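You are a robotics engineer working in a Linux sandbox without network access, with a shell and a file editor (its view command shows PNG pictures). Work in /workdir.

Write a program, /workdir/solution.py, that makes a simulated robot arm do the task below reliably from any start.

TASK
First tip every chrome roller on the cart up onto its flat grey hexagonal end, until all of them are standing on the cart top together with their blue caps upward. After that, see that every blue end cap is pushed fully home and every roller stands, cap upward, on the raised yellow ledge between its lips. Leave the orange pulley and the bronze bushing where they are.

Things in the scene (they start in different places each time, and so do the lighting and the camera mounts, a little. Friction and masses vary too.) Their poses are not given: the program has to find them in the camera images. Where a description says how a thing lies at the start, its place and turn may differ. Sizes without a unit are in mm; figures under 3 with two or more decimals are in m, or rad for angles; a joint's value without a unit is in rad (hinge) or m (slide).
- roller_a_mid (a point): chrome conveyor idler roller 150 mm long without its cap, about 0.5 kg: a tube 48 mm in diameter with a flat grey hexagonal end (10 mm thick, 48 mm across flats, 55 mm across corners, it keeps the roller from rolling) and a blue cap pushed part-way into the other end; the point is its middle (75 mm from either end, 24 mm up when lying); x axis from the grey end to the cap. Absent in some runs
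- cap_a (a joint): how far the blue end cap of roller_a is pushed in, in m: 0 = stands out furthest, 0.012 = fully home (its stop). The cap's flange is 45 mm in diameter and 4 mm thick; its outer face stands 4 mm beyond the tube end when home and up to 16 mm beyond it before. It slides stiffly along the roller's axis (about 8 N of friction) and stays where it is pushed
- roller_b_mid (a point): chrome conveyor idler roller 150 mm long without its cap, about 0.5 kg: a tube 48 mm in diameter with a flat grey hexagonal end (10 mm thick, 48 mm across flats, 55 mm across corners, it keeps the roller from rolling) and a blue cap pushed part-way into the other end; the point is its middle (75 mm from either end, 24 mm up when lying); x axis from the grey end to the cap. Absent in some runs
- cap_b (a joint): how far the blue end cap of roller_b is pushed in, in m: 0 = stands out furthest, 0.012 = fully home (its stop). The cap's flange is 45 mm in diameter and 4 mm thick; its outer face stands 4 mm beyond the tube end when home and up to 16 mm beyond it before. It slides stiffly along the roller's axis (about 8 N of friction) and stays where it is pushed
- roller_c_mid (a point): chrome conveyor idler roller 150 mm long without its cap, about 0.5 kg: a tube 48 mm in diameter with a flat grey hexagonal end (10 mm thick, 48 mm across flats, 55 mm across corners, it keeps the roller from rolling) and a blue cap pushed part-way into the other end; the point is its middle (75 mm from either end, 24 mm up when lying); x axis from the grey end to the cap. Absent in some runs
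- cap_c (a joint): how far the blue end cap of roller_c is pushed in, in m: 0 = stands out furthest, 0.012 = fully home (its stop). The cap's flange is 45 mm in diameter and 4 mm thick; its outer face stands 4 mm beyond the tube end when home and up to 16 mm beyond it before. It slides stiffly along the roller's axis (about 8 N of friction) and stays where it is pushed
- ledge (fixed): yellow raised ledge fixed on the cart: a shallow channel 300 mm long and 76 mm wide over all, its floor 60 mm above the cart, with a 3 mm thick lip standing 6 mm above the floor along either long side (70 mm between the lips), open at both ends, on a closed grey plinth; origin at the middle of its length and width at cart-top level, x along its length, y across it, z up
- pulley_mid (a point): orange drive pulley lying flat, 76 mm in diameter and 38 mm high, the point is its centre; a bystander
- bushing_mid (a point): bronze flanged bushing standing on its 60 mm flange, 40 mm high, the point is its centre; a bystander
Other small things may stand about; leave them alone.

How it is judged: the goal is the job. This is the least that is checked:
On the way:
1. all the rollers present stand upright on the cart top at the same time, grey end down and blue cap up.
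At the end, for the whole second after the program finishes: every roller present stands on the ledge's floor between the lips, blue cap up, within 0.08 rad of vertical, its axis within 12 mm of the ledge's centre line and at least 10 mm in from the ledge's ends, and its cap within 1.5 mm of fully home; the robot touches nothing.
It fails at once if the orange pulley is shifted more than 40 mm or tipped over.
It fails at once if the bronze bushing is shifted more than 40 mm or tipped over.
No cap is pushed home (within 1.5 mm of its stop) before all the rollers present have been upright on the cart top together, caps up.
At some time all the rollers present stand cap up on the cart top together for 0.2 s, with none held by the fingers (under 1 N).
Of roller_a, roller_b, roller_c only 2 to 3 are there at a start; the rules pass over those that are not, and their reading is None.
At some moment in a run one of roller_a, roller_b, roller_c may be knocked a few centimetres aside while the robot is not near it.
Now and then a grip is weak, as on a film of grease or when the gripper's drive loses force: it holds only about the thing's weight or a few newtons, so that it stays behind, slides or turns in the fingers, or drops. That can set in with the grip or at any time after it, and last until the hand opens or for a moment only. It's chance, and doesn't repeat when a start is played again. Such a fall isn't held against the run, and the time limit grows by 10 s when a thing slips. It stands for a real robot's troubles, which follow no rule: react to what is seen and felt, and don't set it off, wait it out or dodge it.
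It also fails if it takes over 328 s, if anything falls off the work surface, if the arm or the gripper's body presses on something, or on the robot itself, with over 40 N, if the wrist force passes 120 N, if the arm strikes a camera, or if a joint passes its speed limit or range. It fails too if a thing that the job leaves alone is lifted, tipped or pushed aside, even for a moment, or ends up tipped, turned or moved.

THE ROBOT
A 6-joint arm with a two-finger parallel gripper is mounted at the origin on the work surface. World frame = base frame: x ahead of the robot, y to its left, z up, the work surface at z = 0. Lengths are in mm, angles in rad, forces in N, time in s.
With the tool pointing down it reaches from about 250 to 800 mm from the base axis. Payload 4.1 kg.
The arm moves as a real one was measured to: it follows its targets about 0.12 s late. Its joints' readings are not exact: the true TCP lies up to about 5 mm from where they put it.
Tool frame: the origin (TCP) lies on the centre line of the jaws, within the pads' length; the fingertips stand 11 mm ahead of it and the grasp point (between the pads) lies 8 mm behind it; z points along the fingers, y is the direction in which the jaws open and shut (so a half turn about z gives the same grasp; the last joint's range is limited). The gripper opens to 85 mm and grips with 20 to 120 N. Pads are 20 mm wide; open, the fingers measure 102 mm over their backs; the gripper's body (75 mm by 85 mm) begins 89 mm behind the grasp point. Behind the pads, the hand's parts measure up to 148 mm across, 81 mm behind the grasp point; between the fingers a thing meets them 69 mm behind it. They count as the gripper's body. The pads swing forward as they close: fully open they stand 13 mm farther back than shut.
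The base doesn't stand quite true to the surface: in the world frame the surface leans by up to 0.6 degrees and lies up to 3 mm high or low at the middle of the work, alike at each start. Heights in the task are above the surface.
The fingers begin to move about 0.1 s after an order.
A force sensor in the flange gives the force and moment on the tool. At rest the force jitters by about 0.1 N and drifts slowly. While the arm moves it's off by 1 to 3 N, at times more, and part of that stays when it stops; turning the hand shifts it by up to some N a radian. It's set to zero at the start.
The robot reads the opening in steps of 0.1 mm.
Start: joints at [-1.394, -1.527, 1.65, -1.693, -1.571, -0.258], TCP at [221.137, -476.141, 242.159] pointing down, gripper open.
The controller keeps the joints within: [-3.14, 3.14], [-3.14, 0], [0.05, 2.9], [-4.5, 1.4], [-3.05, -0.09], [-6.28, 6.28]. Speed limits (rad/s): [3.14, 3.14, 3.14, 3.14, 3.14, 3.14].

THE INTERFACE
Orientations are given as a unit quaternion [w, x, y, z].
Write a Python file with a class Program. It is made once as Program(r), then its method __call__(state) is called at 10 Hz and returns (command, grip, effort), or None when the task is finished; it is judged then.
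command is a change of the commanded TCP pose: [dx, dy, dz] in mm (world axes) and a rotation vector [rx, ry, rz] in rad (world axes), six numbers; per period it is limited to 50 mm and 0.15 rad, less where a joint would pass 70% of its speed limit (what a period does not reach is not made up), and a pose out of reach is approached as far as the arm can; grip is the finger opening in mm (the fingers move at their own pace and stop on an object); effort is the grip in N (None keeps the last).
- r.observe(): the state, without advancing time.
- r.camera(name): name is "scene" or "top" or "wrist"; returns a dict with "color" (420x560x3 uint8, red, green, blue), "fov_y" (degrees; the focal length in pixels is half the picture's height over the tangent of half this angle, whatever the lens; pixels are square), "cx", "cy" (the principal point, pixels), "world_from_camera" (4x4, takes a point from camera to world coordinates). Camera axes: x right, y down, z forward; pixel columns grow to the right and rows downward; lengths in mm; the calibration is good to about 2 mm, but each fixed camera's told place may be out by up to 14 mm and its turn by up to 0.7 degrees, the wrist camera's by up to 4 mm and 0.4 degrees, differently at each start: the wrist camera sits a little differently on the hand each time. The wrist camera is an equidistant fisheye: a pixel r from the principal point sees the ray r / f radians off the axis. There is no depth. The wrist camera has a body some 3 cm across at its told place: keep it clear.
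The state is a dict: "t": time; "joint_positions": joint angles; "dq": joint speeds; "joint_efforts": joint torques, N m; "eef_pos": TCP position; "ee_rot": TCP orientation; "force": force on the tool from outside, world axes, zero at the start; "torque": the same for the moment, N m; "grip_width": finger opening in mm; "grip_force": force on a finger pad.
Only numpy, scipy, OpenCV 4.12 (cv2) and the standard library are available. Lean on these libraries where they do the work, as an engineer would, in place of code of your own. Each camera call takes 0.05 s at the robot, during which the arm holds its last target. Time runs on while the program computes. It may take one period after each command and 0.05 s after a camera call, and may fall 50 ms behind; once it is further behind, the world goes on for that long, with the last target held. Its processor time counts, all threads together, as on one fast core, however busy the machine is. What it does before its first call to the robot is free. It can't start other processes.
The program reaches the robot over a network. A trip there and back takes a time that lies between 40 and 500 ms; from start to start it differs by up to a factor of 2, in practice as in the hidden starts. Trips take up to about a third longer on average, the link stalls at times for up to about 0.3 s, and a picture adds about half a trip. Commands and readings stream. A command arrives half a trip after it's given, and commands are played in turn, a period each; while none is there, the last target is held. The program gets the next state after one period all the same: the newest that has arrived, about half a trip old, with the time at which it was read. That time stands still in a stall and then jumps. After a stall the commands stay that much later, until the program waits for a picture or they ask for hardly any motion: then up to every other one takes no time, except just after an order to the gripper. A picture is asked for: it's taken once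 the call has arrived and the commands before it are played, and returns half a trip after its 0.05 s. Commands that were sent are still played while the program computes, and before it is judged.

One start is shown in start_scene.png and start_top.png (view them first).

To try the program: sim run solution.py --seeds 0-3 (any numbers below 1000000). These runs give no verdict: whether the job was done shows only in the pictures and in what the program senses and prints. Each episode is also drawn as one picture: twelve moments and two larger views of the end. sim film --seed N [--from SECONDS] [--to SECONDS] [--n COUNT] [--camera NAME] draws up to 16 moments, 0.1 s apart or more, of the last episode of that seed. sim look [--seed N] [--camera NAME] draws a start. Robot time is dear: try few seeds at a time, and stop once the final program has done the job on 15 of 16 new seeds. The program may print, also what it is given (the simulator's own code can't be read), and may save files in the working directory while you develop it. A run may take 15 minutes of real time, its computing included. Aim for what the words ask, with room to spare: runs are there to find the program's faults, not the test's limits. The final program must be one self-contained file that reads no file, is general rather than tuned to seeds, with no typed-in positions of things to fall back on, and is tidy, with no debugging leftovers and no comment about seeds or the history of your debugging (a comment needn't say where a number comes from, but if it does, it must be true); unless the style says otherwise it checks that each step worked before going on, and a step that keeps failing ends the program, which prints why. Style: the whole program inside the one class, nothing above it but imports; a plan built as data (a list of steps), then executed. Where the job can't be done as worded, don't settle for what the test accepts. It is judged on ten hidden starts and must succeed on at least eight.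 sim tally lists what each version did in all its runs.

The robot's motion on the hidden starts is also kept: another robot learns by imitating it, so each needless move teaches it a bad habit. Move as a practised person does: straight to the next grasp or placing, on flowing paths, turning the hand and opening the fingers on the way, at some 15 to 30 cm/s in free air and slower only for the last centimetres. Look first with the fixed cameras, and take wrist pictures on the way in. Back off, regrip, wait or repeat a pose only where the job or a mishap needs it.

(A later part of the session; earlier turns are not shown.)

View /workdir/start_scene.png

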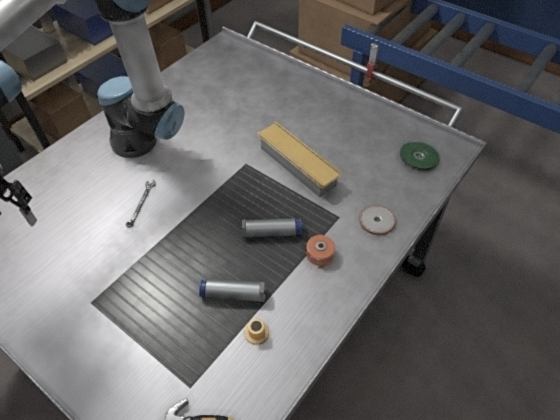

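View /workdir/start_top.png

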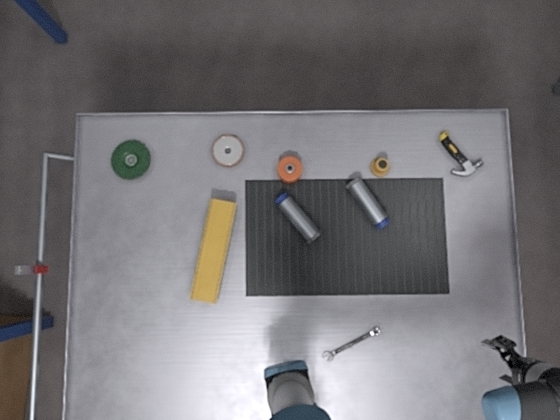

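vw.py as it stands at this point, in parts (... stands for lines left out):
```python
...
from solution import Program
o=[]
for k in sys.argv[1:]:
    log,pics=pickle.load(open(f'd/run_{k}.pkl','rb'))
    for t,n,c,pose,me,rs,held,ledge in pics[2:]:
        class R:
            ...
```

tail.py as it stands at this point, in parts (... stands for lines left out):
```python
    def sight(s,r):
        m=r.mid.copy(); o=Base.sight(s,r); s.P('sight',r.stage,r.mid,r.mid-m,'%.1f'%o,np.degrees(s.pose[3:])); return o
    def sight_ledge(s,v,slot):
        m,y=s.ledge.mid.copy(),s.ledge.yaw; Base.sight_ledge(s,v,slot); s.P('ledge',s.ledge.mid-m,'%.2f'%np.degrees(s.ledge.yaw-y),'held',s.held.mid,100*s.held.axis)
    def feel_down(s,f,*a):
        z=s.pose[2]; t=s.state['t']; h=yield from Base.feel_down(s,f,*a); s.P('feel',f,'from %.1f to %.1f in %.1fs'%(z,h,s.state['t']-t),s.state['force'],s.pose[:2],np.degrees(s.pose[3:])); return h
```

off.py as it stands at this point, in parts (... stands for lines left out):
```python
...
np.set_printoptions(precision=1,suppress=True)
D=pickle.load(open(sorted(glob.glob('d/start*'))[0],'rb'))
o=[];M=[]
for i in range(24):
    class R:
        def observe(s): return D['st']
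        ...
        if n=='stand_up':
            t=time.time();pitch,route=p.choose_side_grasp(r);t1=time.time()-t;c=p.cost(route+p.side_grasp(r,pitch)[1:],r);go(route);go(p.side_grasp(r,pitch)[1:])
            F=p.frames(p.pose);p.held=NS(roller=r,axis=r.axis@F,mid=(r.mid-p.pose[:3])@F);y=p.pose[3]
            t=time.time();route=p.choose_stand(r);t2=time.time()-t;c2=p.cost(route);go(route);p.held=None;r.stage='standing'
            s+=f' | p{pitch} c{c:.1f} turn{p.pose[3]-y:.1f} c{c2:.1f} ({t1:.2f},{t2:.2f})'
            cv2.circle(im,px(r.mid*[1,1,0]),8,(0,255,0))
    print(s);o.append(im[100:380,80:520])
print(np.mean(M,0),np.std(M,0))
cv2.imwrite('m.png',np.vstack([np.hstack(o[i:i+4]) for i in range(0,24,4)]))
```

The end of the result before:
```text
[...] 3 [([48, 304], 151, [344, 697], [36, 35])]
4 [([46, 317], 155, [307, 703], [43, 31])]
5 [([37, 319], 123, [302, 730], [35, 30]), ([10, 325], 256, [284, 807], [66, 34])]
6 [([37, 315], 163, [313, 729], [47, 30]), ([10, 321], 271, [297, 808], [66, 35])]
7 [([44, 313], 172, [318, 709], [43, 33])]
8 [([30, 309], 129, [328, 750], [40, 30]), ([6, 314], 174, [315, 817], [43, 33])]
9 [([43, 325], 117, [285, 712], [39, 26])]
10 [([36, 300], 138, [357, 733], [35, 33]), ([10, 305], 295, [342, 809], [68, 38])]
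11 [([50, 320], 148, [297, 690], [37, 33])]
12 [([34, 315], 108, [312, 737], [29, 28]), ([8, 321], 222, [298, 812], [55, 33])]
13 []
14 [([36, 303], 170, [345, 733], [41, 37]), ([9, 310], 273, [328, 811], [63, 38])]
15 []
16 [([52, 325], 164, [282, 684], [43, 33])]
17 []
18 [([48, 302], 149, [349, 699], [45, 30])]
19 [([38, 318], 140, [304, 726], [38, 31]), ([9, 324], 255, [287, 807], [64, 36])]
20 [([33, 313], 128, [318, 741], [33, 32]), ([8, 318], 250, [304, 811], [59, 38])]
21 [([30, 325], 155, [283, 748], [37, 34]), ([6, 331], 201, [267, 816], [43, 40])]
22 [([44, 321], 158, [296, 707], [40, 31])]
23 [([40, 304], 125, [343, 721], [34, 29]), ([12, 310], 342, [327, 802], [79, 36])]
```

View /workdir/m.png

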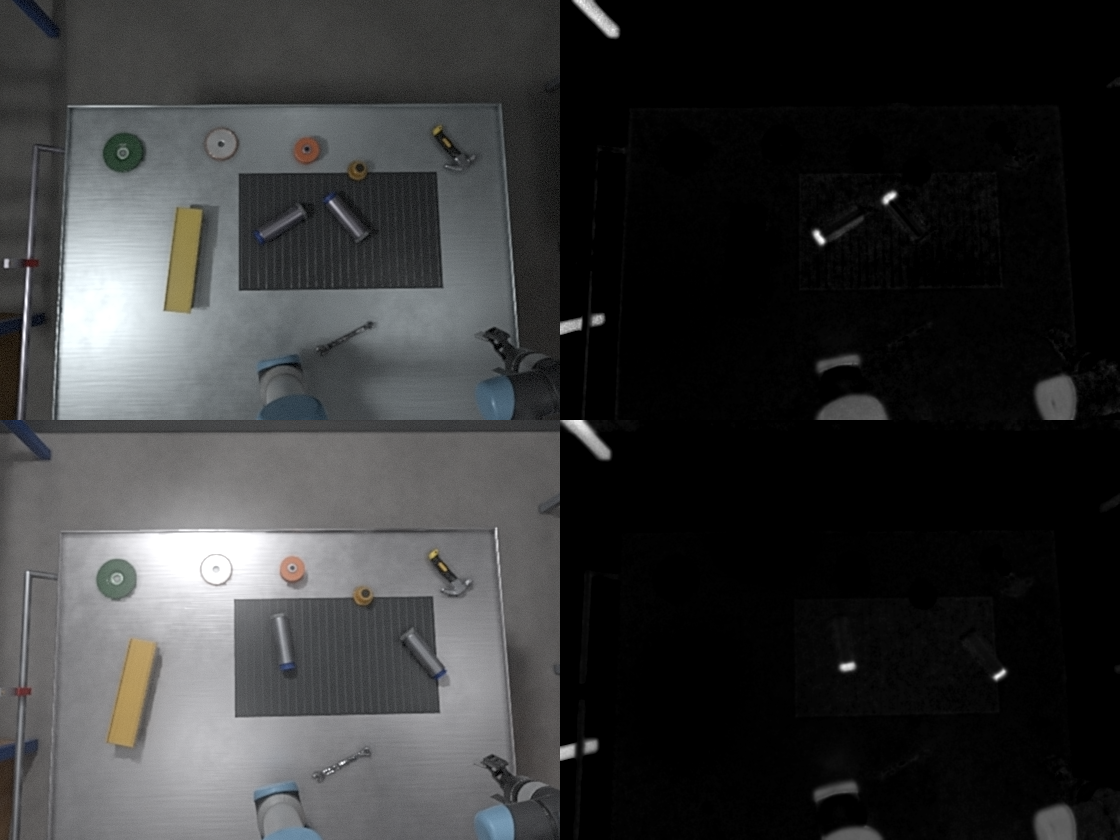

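```bash
cd /workdir; cat > ed.py <<'E'
import re
s=open('solution.py').read()
def rep(a,b):
    global s
    assert s.count(a)==1,(s.count(a),a); s=s.replace(a,b)
def fn(name,new):
    global s
    m=re.search(r'    def %s\(.*?(?=\n    def |\n    @|\n    # ---|\Z)'%name,s,re.S); assert m,name
    s=s[:m.start()]+new.lstrip('\n')+s[m.end()+(0 if new else 1):]
def save(): open('solution.py','w').write(s)
E
cat > e1.py <<'E'
from ed import *
rep("from scipy import ndimage, optimize","from scipy import ndimage")
rep("((47, -10, 10), (48, -30, 11), (50, -52, 13))","((40, -6, 10), (41, -28, 11), (44, -50, 13))")
rep("""    OPEN, RELEASE = 85.0, 66.0             # openings, mm
    FIRM, GENTLE = 80.0, 30.0              # grips, N
""","""    OPEN = 72.0                            # mm
    EFFORT = 45.0                          # N
""")
rep("TOP_GRASP = 116.0 ","TOP_GRASP = 108.0 ")
rep("= 7.0, 22.0, 35.0","= 5.0, 22.0, 22.0")
rep("    SLOTS = (-85.0, 0.0, 85.0)\n","    SLOTS = (-85.0, 0.0, 85.0)  # places along the ledge, from its middle\n")
rep("    TRIES = 4\n","    WORK_HALF_WIDTH = 600.0                # rollers are sought this far to either side, mm\n    TRIES = 5\n")
rep("self.pose = self.measured_pose(0.0)","self.pose = self.measured_pose()")
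rep("self.grip, self.effort = self.OPEN, self.FIRM","self.grip = self.OPEN")
rep("self.ledge = self.free_space = self.held = None","self.ledge = self.free_space = self.held = self.last_look = None")
rep("return change, self.grip, self.effort","return change, self.grip, self.EFFORT")
fn("measured_pose",'''
    def measured_pose(self):
        x = Rotation.from_quat(np.roll(self.state["ee_rot"], -1)).as_matrix()[:, 0]
        return np.r_[self.state["eef_pos"], np.arctan2(x[1], x[0]), np.arcsin(x[2])]
''')
fn("make_plan",'''
    def make_plan(self):
        """The steps that remain, as a list of (name, roller)."""
        plan = []
        lying = [r for r in self.rollers if r.stage == "lying"]
        for roller in min(permutations(lying), key=self.tour_length):
            plan += [("reach_lying", roller), ("stand_up", roller)]
        if self.all_stood:
            plan += [("press_cap", r) for r in self.rollers if r.stage == "shelved"]
        loose = [r for r in self.rollers if r.stage in ("lying", "standing")]
        for index, roller in enumerate(sorted(loose, key=lambda r: abs(self.on_ledge(r.mid)[1]))):
            plan.append(("reach_standing", roller))
            if index == 0 and not self.all_stood:
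                plan.append(("check_standing", None))
            plan += [("shelve", roller), ("press_cap", roller)]
        return plan + [("check_shelved", None)]
''')
fn("stand_up",'''
    def reach_lying(self, roller):
        """Brings the slanted fingers around a lying roller, looking at it on the way in."""
        for _ in range(2):
            pitch, route = self.choose_side_grasp(roller)
            yield from self.move(route, self.OPEN)
            if self.sight(roller) < 35:
                break
        yield from self.move(self.side_grasp(roller, pitch)[1:], slow_end=True)

    def stand_up(self, roller):
        """Grips the lying roller, turns it a quarter turn and stands it on its grey end."""
        yield from self.take(roller)
        yield from self.move(self.choose_stand(roller))
        self.sight_held(self.picture("wrist"))
        yield from self.set_down(self.foot(roller) * (1, 1, 0), self.pose[3])
        roller.stage, roller.flats = "standing", self.pose[3]

    def reach_standing(self, roller):
        """Brings the hand over a standing roller and looks at it."""
        for _ in range(2):
            yaw = self.choose_top_grasp(roller)
            look = np.r_[roller.mid - 20 * self.heading(yaw) + 145 * self.UP, yaw, 0]
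            yield from self.move(self.route_to([look])[1], self.OPEN)
            if self.sight(roller) < 25:
                break
''')
fn("check_standing",'''
    def check_standing(self, _):
        """Sees, with as many cameras as it takes, that all the rollers stand on the cart."""
        unseen = self.without_cap(self.last_look, self.rollers)
        for name in ("top", "scene"):
            unseen = unseen and self.without_cap(self.picture(name), unseen)
        if unseen:
            raise self.Mishap("a roller is not seen standing where it was put")
        self.all_stood = True
        return ()
''')
fn("shelve",'''
    def shelve(self, roller):
        """Takes a standing roller from above and stands it on the ledge.

        It is carried high enough to clear the lips even if it slides down in the fingers.
        """
        grasp = np.r_[self.foot(roller) + self.TOP_GRASP * self.UP, self.pose[3], 0]
        yield from self.move([self.raised(grasp, 85), self.raised(grasp, 25), grasp], slow_end=True)
        yield from self.take(roller)
        slot, carry_height = self.free_slot(), self.LIP + self.CAP_FACE + 5
        yaw = self.nearest(self.ledge.yaw, self.pose[3])
        hover = np.r_[self.slot_place(slot)[:2], carry_height, yaw, 0]
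        lifted = np.r_[grasp[:2], carry_height, grasp[3:]]
        yield from self.move(self.route_to([hover], start=[lifted])[1])
        view = self.picture("wrist")
        self.sight_held(view)
        self.sight_ledge(view, slot)
        yield from self.set_down(self.slot_place(slot), self.nearest(self.ledge.yaw, yaw))
        roller.stage = "shelved"
''')
fn("press_cap",'''
    def press_cap(self, roller):
        """Pushes the cap with the shut fingertips until the force shows it is at its stop."""
        home = self.FLOOR + self.CAP_HOME + self.FINGERTIP
        over = np.r_[roller.mid[:2], home + self.CAP_TRAVEL + 11, self.pose[3], 0]
        if self.pose[2] > home - 20 or np.linalg.norm(over[:2] - self.pose[:2]) > 20:
            yield from self.move(self.route_to([self.raised(over, 40)])[1], self.OPEN)
            self.sight(roller)
            self.check_place(roller)
            over[:2] = roller.mid[:2]
        yield from self.move([over], 0.0, opening_tick=-3)
        yield from self.fingers(0.0, lambda width: width < 35)
        stop = yield from self.feel_down(self.PRESS_FORCE, home - 12, 1.5)
        if stop is None or abs(stop - home) > 11:
            raise self.Mishap("the cap's stop was not felt at its height")
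        roller.stage = "done"
''')
fn("check_shelved",'''
    def check_shelved(self, _):
        """Withdraws the hand over the row and sees that every roller stands in its place."""
        middle = np.mean([r.mid for r in self.rollers], axis=0)
        yaw = self.nearest(self.ledge.yaw, self.pose[3])
        clear = np.r_[middle - 20 * self.heading(yaw) + 190 * self.UP, yaw, 0]
        yield from self.move([self.raised(self.pose, 35), clear], self.OPEN)
        view = self.picture("wrist")
        for roller in self.rollers:
            seen = self.find_near(view, roller)
            if not seen:
                raise self.Mishap("a roller is not seen standing on the ledge")
            roller.mid = seen.mid
            self.check_place(roller)

    def check_place(self, roller):
        along, across = np.abs(self.on_ledge(roller.mid))
        if along > 128 or across > 9:
            roller.stage = "standing"
            raise self.Mishap("a roller stands too near the ledge's edge")
''')
fn("recover",'''
    def recover(self):
        """Frees the hand and finds the rollers again, moving no further than that takes."""
        held = self.held
        if held and self.state["grip_width"] > self.EMPTY:
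            self.held = None
            yield from self.feel_down(self.TOUCH_FORCE, 25 + 35 * abs(self.pose[4]), 3.0)
            yield from self.let_go()
        elif held and np.all(np.abs(self.pose - held.grasp) < (30, 30, 130, 0.5, 0.5)):
            self.held = None
            held.roller.mid, held.roller.axis = held.taken_from
            return
        self.held = None
        away = self.departure(self.pose)
        high = np.r_[away[:2], max(away[2], 250.0), away[3], 0]
        route = [away, np.r_[high[:2], max(away[2], 200.0), away[3:]], high]
        yield from self.move(route, self.OPEN, opening_tick=0, guarded=False)
        if not self.renew_rollers([self.picture("wrist"), self.picture("top")]):
            high[2] = 300.0
            ahead = np.r_[500.0, 0.0, high[2:]]
            aside = np.r_[self.home[:2], high[2:]]
            yield from self.move([high] + [ahead] * int(high[1] > 100) + [aside])
            if not self.renew_rollers([self.picture("top")]):
                raise self.Mishap("a roller can no longer be found")
''')
rep("    EFFORT = 45.0 ","    EMPTY = 33.0                           # the fingers hold nothing below this opening, mm\n    FINGERTIP = 11.0                       # shut fingertips ahead of the TCP, mm\n    EFFORT = 45.0 ")
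fn("take",'''
    def take(self, roller):
        yield from self.fingers(20.0, lambda width: width < self.EMPTY
                                or (width < 57 and self.state["grip_force"] > 5))
        if self.state["grip_width"] < self.EMPTY:
            raise self.Mishap("the fingers missed the roller")
        frame = self.frames(self.pose)
        self.held = SimpleNamespace(
            roller=roller, mid=(roller.mid - self.pose[:3]) @ frame, axis=roller.axis @ frame,
            grasp=self.pose, taken_from=(roller.mid, roller.axis))
''')
fn("let_go",'''
    def let_go(self):
        self.held = None
        yield from self.fingers(self.OPEN, lambda width: width > 58)
''')
fn("set_down",'''
    def set_down(self, place, yaw):
        """Brings the held roller upright over a place, lowers it until it is carried, lets go."""
        roller = self.held.roller
        end = self.upright_pose(place + 10 * self.UP, yaw)
        route = [np.r_[end[:2], max(end[2], self.pose[2] - 25), end[3:]], end]
        if abs(end[4] - self.pose[4]) > 0.1 and (abs(end[4]) > 1.4 or self.cost(route) > 10):
            raise self.Mishap("the roller has turned too far in the fingers")
        yield from self.move(route, slow_end=True)
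        if (yield from self.feel_down(self.TOUCH_FORCE, end[2] - 24, 1.5)) is None:
            # A weak grip lets the roller ride up in the fingers with hardly any force.
            self.sight_held(self.picture("wrist"))
            if self.foot(roller)[2] > place[2] + 10 or roller.axis[2] < 0.97:
                raise self.Mishap("the roller has not come down on its foot")
        roller.mid, roller.axis = place + self.HALF * self.UP, self.UP
        yield from self.let_go()
''')
fn("feel_down",'''
    def feel_down(self, force, lowest, step):
        """Creeps down until a force is felt and eases off; returns that TCP height, or None.

        The target never leads the last reading by more than a few steps, so that a slow or
        stalled link cannot drive the hand on into the contact.
        """
        rest, start = [], self.pose[2]
        for _ in range(250):
            height, felt = self.state["eef_pos"][2], self.state["force"][2]
            if len(rest) < 3 or height > start + 3:
                rest = rest[-2:] + [felt]
            elif felt - np.median(rest) > force:
                yield self.command(np.r_[self.pose[:2], height + 0.3, self.pose[3:]])
                return height
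            if height < lowest:
                break
            target = np.clip(height - 3 * step, self.pose[2] - step, self.pose[2])
            yield self.command(np.r_[self.pose[:2], target, self.pose[3:]])
            self.check_hold()
        return None
''')
fn("check_hold",'''
    def check_hold(self):
        if self.held and self.state["grip_width"] < self.EMPTY:
            raise self.Mishap("the roller slipped out of the fingers")
''')
fn("hold","")
rep("def move(self, route, opening=None, slow_end=False, guarded=True):","def move(self, route, opening=None, opening_tick=2, slow_end=False, guarded=True):")
rep("""        for tick, pose in enumerate(path):
            if opening and tick >= 2:""","""        forces = []
        for tick, pose in enumerate(path):
            if opening is not None and tick == opening_tick % len(path):""")
rep("""            under_way = np.linalg.norm(self.state["eef_pos"] - poses[0, :3]) > 8
            if guarded and under_way and np.linalg.norm(self.state["force"]) > self.BUMP_FORCE:
""","""            if np.linalg.norm(self.state["eef_pos"] - poses[0, :3]) > 4:
                forces = forces[-5:] + [np.array(self.state["force"])]
            if guarded and forces and np.linalg.norm(forces[-1] - forces[0]) > self.BUMP_FORCE:
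""")
rep("(70 if pitch > 0 else 30) * roller.axis + 85 * self.UP","(100 if pitch > 0 else 10) * roller.axis + 100 * self.UP")
rep("grasp[:3] + 20 * roller.axis + 52 * self.UP","grasp[:3] + (35 if pitch > 0 else 10) * roller.axis + 50 * self.UP")
rep("""                end = np.r_[spot, self.HALF + 9, self.pose[3] + turn, pitch]
                end[:3] -= self.frames(end) @ self.held.mid
                crest = self.raised(0.4 * self.pose + 0.6 * end, 50 + lift)
                route = [self.raised(self.pose, 35 + lift), crest, self.raised(end, 18 + lift), end]
                leaving = [self.departure(end), self.raised(self.departure(end), 100)]
""","""                end = self.upright_pose(np.r_[spot, 0], self.pose[3] + turn)
                crest = self.raised(0.4 * self.pose + 0.6 * end, 60 + lift)
                route = [self.raised(self.pose, 35 + lift), crest, self.raised(end, 42 + lift / 2)]
                leaving = [end, self.departure(end), self.raised(self.departure(end), 100)]
""")
rep("        pitch = self.pose[4] - np.sign(self.pose[4]) * np.pi / 2\n","")
fn("over_slot",'''
    def slot_place(self, slot):
        return np.r_[(self.ledge.mid + slot * self.heading(self.ledge.yaw))[:2], self.FLOOR]

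    def upright_pose(self, place, yaw):
        """The hand pose at which the held roller is upright with its foot at a place."""
        pitch = np.arctan2(self.held.axis[0], -self.held.axis[2])
        pose = np.r_[place + self.HALF * self.UP, yaw, pitch]
        pose[:3] -= self.frames(pose) @ self.held.mid
        return pose
''')
rep("def route_to(self, ending, target=None):","def route_to(self, ending, target=None, start=None):")
rep("""        beside = any(np.linalg.norm(r.mid - self.pose[:3]) < 100 for r in self.rollers)
        start = [self.departure(self.pose)] if beside else []
""","""        if start is None:
            nearest = min(np.linalg.norm(r.mid - self.pose[:3]) for r in self.rollers)
            start = ([self.departure(self.pose)] if nearest < 70 else
                     [self.raised(self.pose, 40)] if nearest < 105 else [])
""")
rep("    def on_ledge(self, points):","    def foot(self, roller):\n        return roller.mid - self.HALF * roller.axis\n\n    def on_ledge(self, points):")
rep("mask = patch > np.percentile(patch[patch > strong], 70) / 2","mask = patch > np.percentile(patch[patch > strong], 90) / 2")
rep("        self.find_rollers(top)\n","""        self.rollers = self.detect(top)[:3]
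        if len(self.rollers) < 2:
            raise self.Mishap("fewer than two rollers are in view")
""")
fn("fit_lying",'''
    def fit_lying(self, view, blob, level):
        """The lying roller that a blue blob is the cap of, if there is a tube behind it."""
        if not 20 < self.footprint(view, blob, level + self.RADIUS)[1] < 72:
            return None
        cap = self.locate(view, blob.centre, level + self.RADIUS + 6) - 6 * self.UP
        yaws = np.radians(np.arange(0, 360, 3.0))
        scores = self.tube_score(view, np.tile(cap, (len(yaws), 1)), self.heading(yaws))
        yaw = yaws[np.argmax(scores)]
        turns, shifts = np.array(list(product(np.radians(np.arange(-4, 4.1, 0.5)), (-3, 0, 3)))).T
        axes = self.heading(yaw + turns)
        scores = self.tube_score(view, cap + np.outer(shifts, self.heading(yaw + np.pi / 2)), axes)
        if scores.max() < 0.5:
            return None
        axis = axes[np.argmax(scores)]
        return SimpleNamespace(stage="lying", mid=cap - self.CAP_CENTRE * axis, axis=axis,
                               score=scores.max(), flats=0.0, sighted=False)
''')
fn("fit_standing",'''
    def fit_standing(self, view, blob, level, height=CAP_FACE):
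        """The standing roller that a blue blob is the cap of, if the blob is such a disc."""
        face, length, width, _ = self.footprint(view, blob, level + height)
        if width < 34 or length > 56:
            return None
        return SimpleNamespace(stage="shelved" if level else "standing", axis=self.UP, score=0.7,
                               mid=np.r_[face[:2], level + self.HALF], flats=0.0, sighted=False)
''')
rep("self.blobs(view.blue, 0.08, 0.2, 40 if view.fisheye else 4)","self.blobs(view.blue, 0.08, *((0.18, 40) if view.fisheye else (0.13, 4)))")
fn("detect",'''
    def detect(self, view):
        """The rollers that a picture shows within the work area, the clearest first."""
        found = []
        for blob in self.caps(view):
            for fit, level in product((self.fit_standing, self.fit_lying), (self.FLOOR, 0.0)):
                roller = fit(view, blob, level)
                if roller and self.over_ledge(roller.mid) == bool(level):
                    found.append(roller)
                    break
        return sorted((r for r in found if 250 < np.linalg.norm(r.mid[:2]) < 880 and r.mid[0] > 150
                       and abs(r.mid[1]) < self.WORK_HALF_WIDTH), key=lambda r: -r.score)
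''')
fn("find_rollers",'''
    def renew_rollers(self, views):
        """Renews the record of the rollers if the pictures show them all; says if they did."""
        found = []
        for view in views:
            found += [new for new in self.detect(view)
                      if all(np.linalg.norm(new.mid - old.mid) > 45 for old in found)]
        if len(found) < len(self.rollers) or (len(found) > len(self.rollers) and len(views) > 1):
            return False
        found = min(permutations(found[:len(self.rollers)]), key=lambda order: sum(
            np.sqrt(np.linalg.norm(a.mid - b.mid)) for a, b in zip(order, self.rollers)))
        for roller, seen in zip(self.rollers, found):
            if self.moved(roller, seen) > 25:
                roller.stage, roller.mid, roller.axis = seen.stage, seen.mid, seen.axis
            elif seen.stage != "shelved" or roller.mid[2] != seen.mid[2]:
                roller.stage, roller.mid[2], roller.axis = seen.stage, seen.mid[2], seen.axis
        self.all_stood |= all(r.stage == "standing" for r in self.rollers)
        return True

    def moved(self, roller, seen):
        """How far a roller's ends are from where they were thought to be."""
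        return (np.linalg.norm(seen.mid - roller.mid)
                + self.HALF * np.linalg.norm(seen.axis - roller.axis))

    def find_near(self, view, roller):
        """A roller as a picture shows it, lying or standing as before and near there, or None."""
        if roller.stage == "lying":
            fits = [self.fit_lying(view, cap, roller.mid[2] - self.RADIUS) for cap in view.caps]
        else:
            height = self.CAP_HOME if roller.stage == "done" else self.CAP_FACE
            fits = [self.fit_standing(view, cap, self.foot(roller)[2], height) for cap in view.caps]
        fits = [f for f in fits if f and np.linalg.norm(f.mid - roller.mid) < 100
                and min(self.rollers, key=lambda r: self.moved(r, f)) is roller]
        return min(fits, key=lambda f: self.moved(roller, f), default=None)
''')
fn("sight",'''
    def sight(self, roller):
        """Corrects a roller's pose from a wrist picture; returns how far it was out.

        Neighbours that have been knocked aside are noted too. A small shift at a roller's first
        sighting is the top camera's error, and corrects all that only that camera has seen.
        """
        view = self.last_look = self.picture("wrist")
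        seen = self.find_near(view, roller)
        if not seen:
            raise self.Mishap("the roller is not where it was")
        shift, out = seen.mid - roller.mid, self.moved(roller, seen)
        first_time, roller.sighted = not roller.sighted, True
        roller.mid, roller.axis = seen.mid, seen.axis
        if first_time and out < min(32, np.linalg.norm(shift) + 5):
            before = self.top_error()
            self.top_errors.append(before + shift)
            for thing in self.rollers + self.bystanders + [self.ledge]:
                if not thing.sighted:
                    thing.mid = thing.mid + self.top_error() - before
        for other in self.rollers:
            if other is not roller and other.stage in ("lying", "standing"):
                seen = self.find_near(view, other)
                if seen and seen.score >= 0.7 and self.moved(other, seen) > 20:
                    other.mid, other.axis, other.sighted = seen.mid, seen.axis, True
        return out
''')
fn("check_upright","")
fn("sight_held",'''
    def sight_held(self, view):
        """Notes from a wrist picture whether the held roller has slid or turned in the fingers."""
        held, frame = self.held, self.frames(self.pose)
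        mount = self.mount[:3, 3] + self.mount_error
        view = SimpleNamespace(**{**vars(view), "origin": mount, "frame": self.mount[:3, :3]})
        if held.axis[0] < -0.3:
            mid, axis = self.held_by_foot(view)
        else:
            mid, axis = self.held_by_cap(view)
        if np.linalg.norm(axis - held.axis) > 0.12:
            held.mid, held.axis = mid, axis
        elif abs((mid - held.mid) @ held.axis) > 6:
            held.mid = (mid @ held.axis) * held.axis
        held.roller.mid, held.roller.axis = self.pose[:3] + frame @ held.mid, frame @ held.axis

    def held_by_cap(self, view):
        """The held roller's middle and axis in the tool frame, from its cap's place and size."""
        for cap in sorted(view.caps, key=lambda blob: -blob.area):
            rays = self.rays(view, cap.outline)
            rays /= np.hypot(rays[:, :1], rays[:, 2:])
            low, high = rays[:, 1].min(), rays[:, 1].max()
            band = 0.03 * (high - low)
            sides = rays[rays[:, 1] <= low + band].mean(0), rays[rays[:, 1] >= high - band].mean(0)
            distance = 2 * self.CAP_RADIUS / (high - low + 1 / view.focal)
            face = view.origin + distance * np.mean(sides, axis=0)
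            if abs(face[1]) < 8 and np.linalg.norm(face) < 150:
                face[1] = 0
                if self.held.axis[0] < 0.3:
                    return (face[2] + self.CAP_FACE - self.HALF) * self.UP, self.held.axis
                axis = self.unit(face) if np.linalg.norm(face) > 40 else self.held.axis
                return face - (self.CAP_FACE - self.HALF) * axis, axis
        raise self.Mishap("the roller's cap is not seen between the fingers")

    def held_by_foot(self, view):
        """The held roller's middle and axis in the tool frame, from its grey end's outline."""
        # Edges as (along, sideways, toward the camera) in the roller's frame.
        corners = [(27.7 * np.cos(a), 27.7 * np.sin(a)) for a in np.radians([0, 60, 120, 180])]
        edges = [((t, *a), (t, *b)) for t in (-75, -65) for a, b in zip(corners, corners[1:])]
        for side in (-1, 1):
            edges.append(((-75, side * 27.7, 0), (-65, side * 27.7, 0)))
            edges += [((t, side * 23.5, 4 - 3 * side), (t + 18, side * 23.5, 4 - 3 * side))
                      for t in (-60, -42)]
        a, b = np.array(edges).transpose(1, 0, 2)
        model = a[:, None] + np.linspace(0.15, 0.85, 4)[:, None] * (b - a)[:, None]
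        slopes = np.gradient(cv2.GaussianBlur(view.light, (0, 0), 1.2))

        def best_fit(slides, tilts):
            slide, tilt, offset = np.array(list(product(slides, tilts, (-4, 0, 4)))).T[..., None]
            axes = np.hstack([np.sin(tilt), 0 * tilt, -np.cos(tilt)])
            facing = np.hstack([np.cos(tilt), 0 * tilt, np.sin(tilt)])
            mids = slide * axes + offset * facing
            frames = np.stack([axes, 0 * axes + (0, 1, 0), facing], axis=1)
            pixels = self.project(view, mids[:, None, None] + model @ frames[:, None])
            run = self.unit(pixels[:, :, -1:] - pixels[:, :, :1])
            down, right = (ndimage.map_coordinates(s, [pixels[..., 1], pixels[..., 0]], order=1)
                           for s in slopes)
            crossing = (down * run[..., 0] - right * run[..., 1]) / (np.hypot(down, right) + 0.03)
            scores = (crossing.mean(axis=2) ** 2).mean(axis=1)
            best = np.argmax(scores)
            return scores[best], mids[best], axes[best]

        slide = self.held.mid @ self.held.axis
        tilt = np.arctan2(self.held.axis[0], -self.held.axis[2])
        kept = best_fit(slide + np.arange(-5, 5.1, 1), tilt + np.arange(-0.06, 0.061, 0.02))
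        slipped = best_fit(np.arange(-75, 20, 2.5), np.arange(-1.5, -0.2, 0.04))
        return (slipped if slipped[0] > 1.3 * kept[0] else kept)[1:]
''')
fn("check_caps",'''
    def without_cap(self, view, rollers):
        """Those of the standing rollers on whose top a picture shows no cap."""
        def shows(cap, roller):
            face, length, _, _ = self.footprint(view, cap, self.foot(roller)[2] + self.CAP_FACE)
            return np.linalg.norm((face - roller.mid)[:2]) < 45 and 30 < length < 85

        return [r for r in rollers if not any(shows(cap, r) for cap in view.caps)]
''')
fn("caps","")
rep("for blob in self.caps(view):","for blob in view.caps:")
rep("            blue=(blue - np.maximum(red, green)) / (blue + 20),\n","""            caps=self.blobs((blue - np.maximum(red, green)) / (blue + 20), 0.08,
                            *((0.18, 40) if name == "wrist" else (0.13, 4))),
""")
rep("and maps of brightness, blue and yellow.","maps of brightness and yellow, and blue blobs.")
rep("corrected camera pose maps","camera pose, maps")
fn("locate",'''
    def rays(view, pixels):
        flat = (pixels - view.centre) / view.focal
        angle = np.linalg.norm(flat, axis=-1, keepdims=True) + 1e-9
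        depth = angle / np.tan(angle) if view.fisheye else np.ones_like(angle)
        return np.concatenate([flat, depth], axis=-1) @ view.frame.T

    def locate(self, view, pixels, height):
        """The points at a given height that the pixels show."""
        rays = self.rays(view, pixels)
        return view.origin + rays * (height - view.origin[2]) / np.minimum(rays[..., 2:], -1e-3)
''')
rep("        share = np.linspace(0.1, 0.9, 8)[:, None]\n","        self.mount = self.frames(self.pose).T @ np.c_[view.frame, view.origin - self.pose[:3]]\n        share = np.linspace(0.1, 0.9, 8)[:, None]\n")
rep("        self.mount_error = np.zeros(3)\n","        self.mount, self.mount_error = None, np.zeros(3)\n")
save()
E
python3 e1.py; cat >> tail.py <<'E'
    def _h(s,o,n): s.P(n,'slide %.1f tilt %.2f'%((o[0]-s.held.mid)@s.held.axis,np.arctan2(o[1][0],-o[1][2])-np.arctan2(s.held.axis[0],-s.held.axis[2]))); return o
    def held_by_cap(s,v): return s._h(Base.held_by_cap(s,v),'bycap')
    def held_by_foot(s,v): return s._h(Base.held_by_foot(s,v),'byfoot')
    def check_place(s,r): s.P('place',s.on_ledge(r.mid)); Base.check_place(s,r)
    def renew_rollers(s,v):
        o=Base.renew_rollers(s,v); s.P('renew',o,[(r.stage,r.mid) for r in s.rollers]); return o
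    def let_go(s):
        g=[]
        for l in s.log[::-1]:
            if not l[4]: break
            g.append(l[0]['grip_force'])
        n=sum(x<25 for x in g[:-2])
        if n: s.P('WEAK ticks',n)
        yield from Base.let_go(s)
E
sed -i "s/,'held',s.held.mid,100\*s.held.axis//" tail.py
cat > t3.py <<'E'
import sys,pickle,cv2,numpy as np,time
src=open('solution.py').read().replace("        return (slipped if","        print('   kept',kept,'slip',slipped)\n        return (slipped if")
exec(src); np.set_printoptions(precision=2,suppress=True)
for k in sys.argv[1:]:
    log,pics=pickle.load(open(f'd/run_{k}.pkl','rb'))
    class R:
        def observe(s): return log[0][0]
        def camera(s,n): return c
    p=Program(R());c=pics[1][2];p.calibrate_mount(p.picture('wrist'))
    for t,n,c,pose,me,rs,held,ledge in pics[2:]:
        if held and n=='wrist':
            p.pose=pose;p.held=SimpleNamespace(mid=held[0],axis=held[1]);v=p.picture(n);v.origin=p.mount[:,3]+me;v.frame=p.mount[:,:3];t0=time.time()
            try: print(k,round(t,1),held,(p.held_by_foot if held[1][0]<-.3 else p.held_by_cap)(v),round(time.time()-t0,2))
            except p.Mishap as e: print(k,t,e)
E
python3 t3.py 5408 2666; for s in $(seq 24 59); do for c in wrist top; do p=$(sim look --seed $s --camera $c | awk '{print $2}'); mv $p L/${c}_$s.png; done; done; sed -i 's/in range(24)/in range(60)/; s/range(0,24,4)/range(24,60,6)/; s/o\[i:i+4\]/o[i:i+6]/; s/im\[100:380,80:520\]/im[120:340,160:500]/; s/go(route);p.held=None/go(route);go([p.upright_pose(r.mid*[1,1,0],p.pose[3])]);p.held=None/' off.py; python3 off.py | sed 's/([0-9.,]*)//g'
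```

View /workdir/m.png

```text
   kept (np.float64(0.3621984304356552), array([0.8, 0. , 0.6]), array([-0.8, -0. , -0.6])) slip (np.float64(0.3359410814125952), array([-0.15,  0.  ,  4.71]), array([-0.83, -0.  , -0.56]))
5408 7.0 (array([4.59, 0.  , 3.87]), array([-0.76, -0.  , -0.64])) (array([0.8, 0. , 0.6]), array([-0.8, -0. , -0.6])) 0.06
5408 14.1 (array([-4.59,  0.  ,  3.87]), array([ 0.76,  0.  , -0.64])) (array([-0.3 ,  0.  ,  0.28]), array([ 0.73,  0.  , -0.69])) 0.0
5408 22.1 (array([-5.12, -0.  ,  3.14]), array([ 0.85,  0.  , -0.52])) (array([ 1.55,  0.  , -1.09]), array([ 0.82,  0.  , -0.58])) 0.0
5408 28.9 (array([ 0.,  0., 41.]), array([ 0.,  0., -1.])) (array([ 0. ,  0. , 33.1]), array([ 0.,  0., -1.])) 0.0
5408 40.7 (array([ 0.,  0., 41.]), array([ 0.,  0., -1.])) (array([ 0.  ,  0.  , 32.43]), array([ 0.,  0., -1.])) 0.0
5408 52.9 (array([ 0.,  0., 41.]), array([ 0.,  0., -1.])) (array([ 0.  ,  0.  , 31.74]), array([ 0.,  0., -1.])) 0.0
   kept (np.float64(0.26571149843753267), array([4.88, 0.  , 9.6 ]), array([-0.75, -0.  , -0.66])) slip (np.float64(0.2711684807391806), array([12.55,  0.  , 16.08]), array([-0.76, -0.  , -0.65]))
2666 7.3 (array([4.59, 0.  , 3.87]), array([-0.76, -0.  , -0.64])) (array([4.88, 0.  , 9.6 ]), array([-0.75, -0.  , -0.66])) 0.06
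2666 23.4 (array([-5.12, -0.  ,  3.14]), array([ 0.85,  0.  , -0.52])) (array([-2.16,  0.  ,  1.41]), array([ 0.84,  0.  , -0.55])) 0.0
2666 29.7 (array([ 0.,  0., 41.]), array([ 0.,  0., -1.])) (array([ 0.  ,  0.  , 34.63]), array([ 0.,  0., -1.])) 0.0
2666 41.7 (array([ 0.,  0., 41.]), array([ 0.,  0., -1.])) (array([ 0.  ,  0.  , 36.06]), array([ 0.,  0., -1.])) 0.0
0 0.13 [ 2.8 -0.8] [1.09, 1.01, 0.96] | p0.7 c2.2 turn1.2 c2.3  | p-0.7 c6.3 turn-0.6 c1.5  | p-0.55 c7.1 turn-1.2 c1.8 
1 0.10 [2.2 3.2] [0.98, 0.98] | p0.7 c2.6 turn0.0 c1.4  | p-0.55 c6.7 turn0.6 c1.5 
2 0.12 [ 3.  -0.2] [0.98, 0.94, 0.73] | p0.7 c2.0 turn-0.6 c1.7  | p0.55 c7.2 turn0.0 c1.4  | p0.7 c7.7 turn0.0 c1.6 
3 0.11 [0.5 0. ] [0.97, 0.93, 0.92] | p0.7 c2.5 turn0.0 c1.4  | p-0.7 c6.1 turn-0.6 c1.5  | p0.7 c8.0 turn0.0 c1.4 
4 0.11 [-1.5  1.2] [1.05, 0.95, 0.94] | p-0.7 c1.7 turn0.0 c1.8  | p0.55 c6.7 turn0.0 c1.4  | p-0.7 c7.2 turn0.6 c1.5 
5 0.11 [-3.  -0.2] [1.07, 0.97] | p-0.7 c2.4 turn0.0 c1.4  | p0.7 c7.7 turn0.0 c1.4 
6 0.11 [ 1.5 -0.8] [0.92, 0.89] | p-0.7 c2.1 turn-0.6 c1.5  | p0.7 c6.9 turn0.0 c1.5 
7 0.11 [0.5 1.2] [0.96, 0.94, 0.81] | p-0.7 c1.6 turn0.0 c1.4  | p0.7 c9.7 turn0.6 c4.4  | p-0.7 c6.5 turn-1.2 c1.8 
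8 0.13 [2.  0.8] [1.12, 1.09, 1.05] | p0.7 c2.3 turn-0.6 c1.8  | p0.7 c9.6 turn0.0 c3.9  | p-0.7 c7.1 turn0.0 c1.4 
9 0.12 [ 0.5 -1.2] [1.02, 0.98, 0.96] | p-0.7 c1.8 turn0.0 c1.4  | p-0.7 c7.2 turn-0.6 c1.5  | p-0.7 c6.8 turn0.6 c1.5 
10 0.12 [2.  3.5] [0.92, 0.92, 0.87] | p-0.7 c1.8 turn0.0 c1.5  | p0.7 c7.5 turn-1.2 c1.9  | p0.7 c6.9 turn-0.6 c1.5 
11 0.12 [3. 0.] [1.1, 0.9, 0.73] | p-0.7 c1.7 turn0.0 c1.4  | p0.7 c7.0 turn0.0 c1.8  | p0.7 c8.0 turn0.0 c1.4 
12 0.12 [ 0.8 -0.5] [1.04, 1.0, 0.95] | p0.7 c2.3 turn-0.6 c1.5  | p-0.7 c7.1 turn0.0 c1.8  | p-0.7 c6.5 turn0.0 c1.4 
13 0.11 [ 0.5 -2. ] [1.12, 0.97, 0.93] | p0.7 c2.2 turn-0.6 c1.5  | p-0.7 c7.1 turn1.2 c2.0  | p0.7 c6.6 turn0.6 c1.9 
14 0.12 [ 1.  -0.2] [1.1, 1.09, 1.03] | p0.7 c2.3 turn-1.2 c3.4  | p-0.7 c6.8 turn-0.6 c1.5  | p-0.7 c7.0 turn0.0 c1.4 
15 0.11 [1. 3.] [1.08, 0.99] | p0.7 c2.3 turn0.0 c1.5  | p0.4 c7.2 turn1.2 c1.8 
16 0.11 [3.8 0. ] [1.06, 1.04, 0.92] | p0.7 c2.2 turn0.0 c1.4  | p0.7 c7.3 turn0.0 c1.5  | p-0.7 c6.9 turn-1.2 c1.9 
17 0.11 [-1.2  1. ] [1.08, 1.02, 0.95] | p0.7 c1.9 turn0.6 c1.5  | p0.7 c7.2 turn0.0 c1.4  | p-0.7 c6.4 turn-1.2 c1.8 
18 0.11 [ 4.2 -1.2] [0.98, 0.96, 0.89] | p0.7 c1.7 turn0.6 c1.5  | p-0.7 c6.3 turn0.0 c1.5  | p0.7 c6.8 turn0.6 c1.5 
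19 0.11 [0.2 2.8] [1.13, 0.99] | p0.7 c1.5 turn-1.2 c1.9  | p0.7 c8.3 turn0.0 c1.4 
20 0.10 [ 1.  -0.2] [1.05, 1.0] | p-0.7 c2.2 turn0.0 c1.4  | p0.55 c7.1 turn0.6 c1.5 
21 0.10 [-1.  0.] [0.93, 0.87] | p0.7 c2.1 turn0.0 c1.4  | p0.55 c7.1 turn1.2 c1.9 
22 0.11 [1. 0.] [1.02, 1.0] | p0.7 c2.7 turn0.6 c1.7  | p0.7 c7.3 turn0.0 c1.4 
23 0.11 [ 2.8 -1.5] [1.12, 1.12, 0.99] | p-0.55 c2.0 turn1.2 c1.8  | p-0.7 c7.1 turn0.0 c1.4  | p-0.7 c7.1 turn1.2 c1.8 
24 0.11 [-3.2  3.8] [0.97, 0.97, 0.94] | p0.7 c2.3 turn0.0 c1.4  | p-0.7 c6.7 turn1.2 c2.0  | p-0.7 c7.1 turn0.0 c1.4 
25 0.11 [1.5 3. ] [1.02, 0.97, 0.93] | p0.7 c2.2 turn0.0 c1.4  | p0.55 c7.0 turn1.2 c1.9  | p0.7 c7.0 turn0.0 c1.4 
26 0.11 [4.  1.8] [0.98, 0.97, 0.91] | p-0.7 c1.8 turn0.0 c1.5  | p-0.7 c6.7 turn-0.6 c1.5  | p-0.55 c7.0 turn-1.2 c1.8 
27 0.11 [-0.8 -2. ] [1.06, 1.04, 1.03] | p-0.7 c8.0 turn-0.6 c7.7  | p0.7 c7.2 turn0.6 c1.6  | p-0.7 c6.4 turn0.6 c1.5 
28 0.11 [-2.2  2.2] [1.12, 1.03, 0.83] | p-0.7 c2.4 turn0.0 c1.6  | p-0.7 c8.5 turn0.6 c2.9  | p-0.7 c7.2 turn-0.6 c1.5 
29 0.11 [ 2.8 -0.2] [1.07, 0.98] | p0.7 c2.3 turn-0.6 c1.8  | p0.55 c7.3 turn0.0 c1.4 
30 0.13 [2.  0.8] [1.07, 1.02, 0.98] | p0.7 c2.3 turn0.0 c1.4  | p0.7 c6.8 turn0.0 c1.4  | p-0.7 c6.9 turn-0.6 c1.5 
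31 0.12 [-1.2 -2.2] [1.07, 1.01] | p-0.7 c1.6 turn0.0 c1.4  | p0.55 c6.9 turn1.2 c1.9 
32 0.11 [0.5 1. ] [1.06, 0.95] | p-0.7 c2.8 turn0.0 c1.4  | p-0.7 c7.4 turn-0.6 c1.5 
33 0.11 [-3.5  0.8] [1.13, 0.89] | p0.7 c1.9 turn-1.2 c1.9  | p-0.7 c6.9 turn1.2 c1.8 
34 0.13 [2.8 1.8] [1.05, 1.0] | p0.7 c1.9 turn0.6 c1.6  | p-0.7 c6.2 turn0.6 c1.5 
35 0.11 [2.  0.2] [1.02, 0.86] | p-0.7 c2.4 turn0.0 c1.4  | p0.55 c7.5 turn0.6 c1.6 
36 0.12 [-1.  -0.8] [0.91, 0.84] | p-0.7 c2.1 turn0.0 c1.4  | p-0.7 c7.8 turn0.0 c1.5 
37 0.12 [0.2 1.8] [1.13, 1.11, 0.84] | p-0.7 c2.0 turn0.0 c1.4  | p-0.7 c6.5 turn0.6 c1.5  | p-0.7 c7.1 turn0.6 c1.5 
38 0.11 [ 2.5 -0.5] [0.95, 0.83] | p0.7 c1.7 turn0.6 c1.5  | p0.7 c7.0 turn0.0 c1.4 
39 0.11 [-1.5 -1.2] [1.12, 1.09, 1.09] | p-0.7 c1.9 turn0.0 c1.4  | p-0.7 c7.1 turn-1.2 c1.8  | p-0.7 c7.3 turn-1.2 c1.8 
Traceback (most recent call last):
  File "/workdir/off.py", line 10, in <module>
    p=Program(R());t=time.time();p.survey();t1=time.time()-t;M.append(p.mount_error)
                                 ~~~~~~~~^^
  File "/workdir/solution.py", line 662, in survey
    raise self.Mishap("the ledge is not in view")
solution.Program.Mishap: the ledge is not in view
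```

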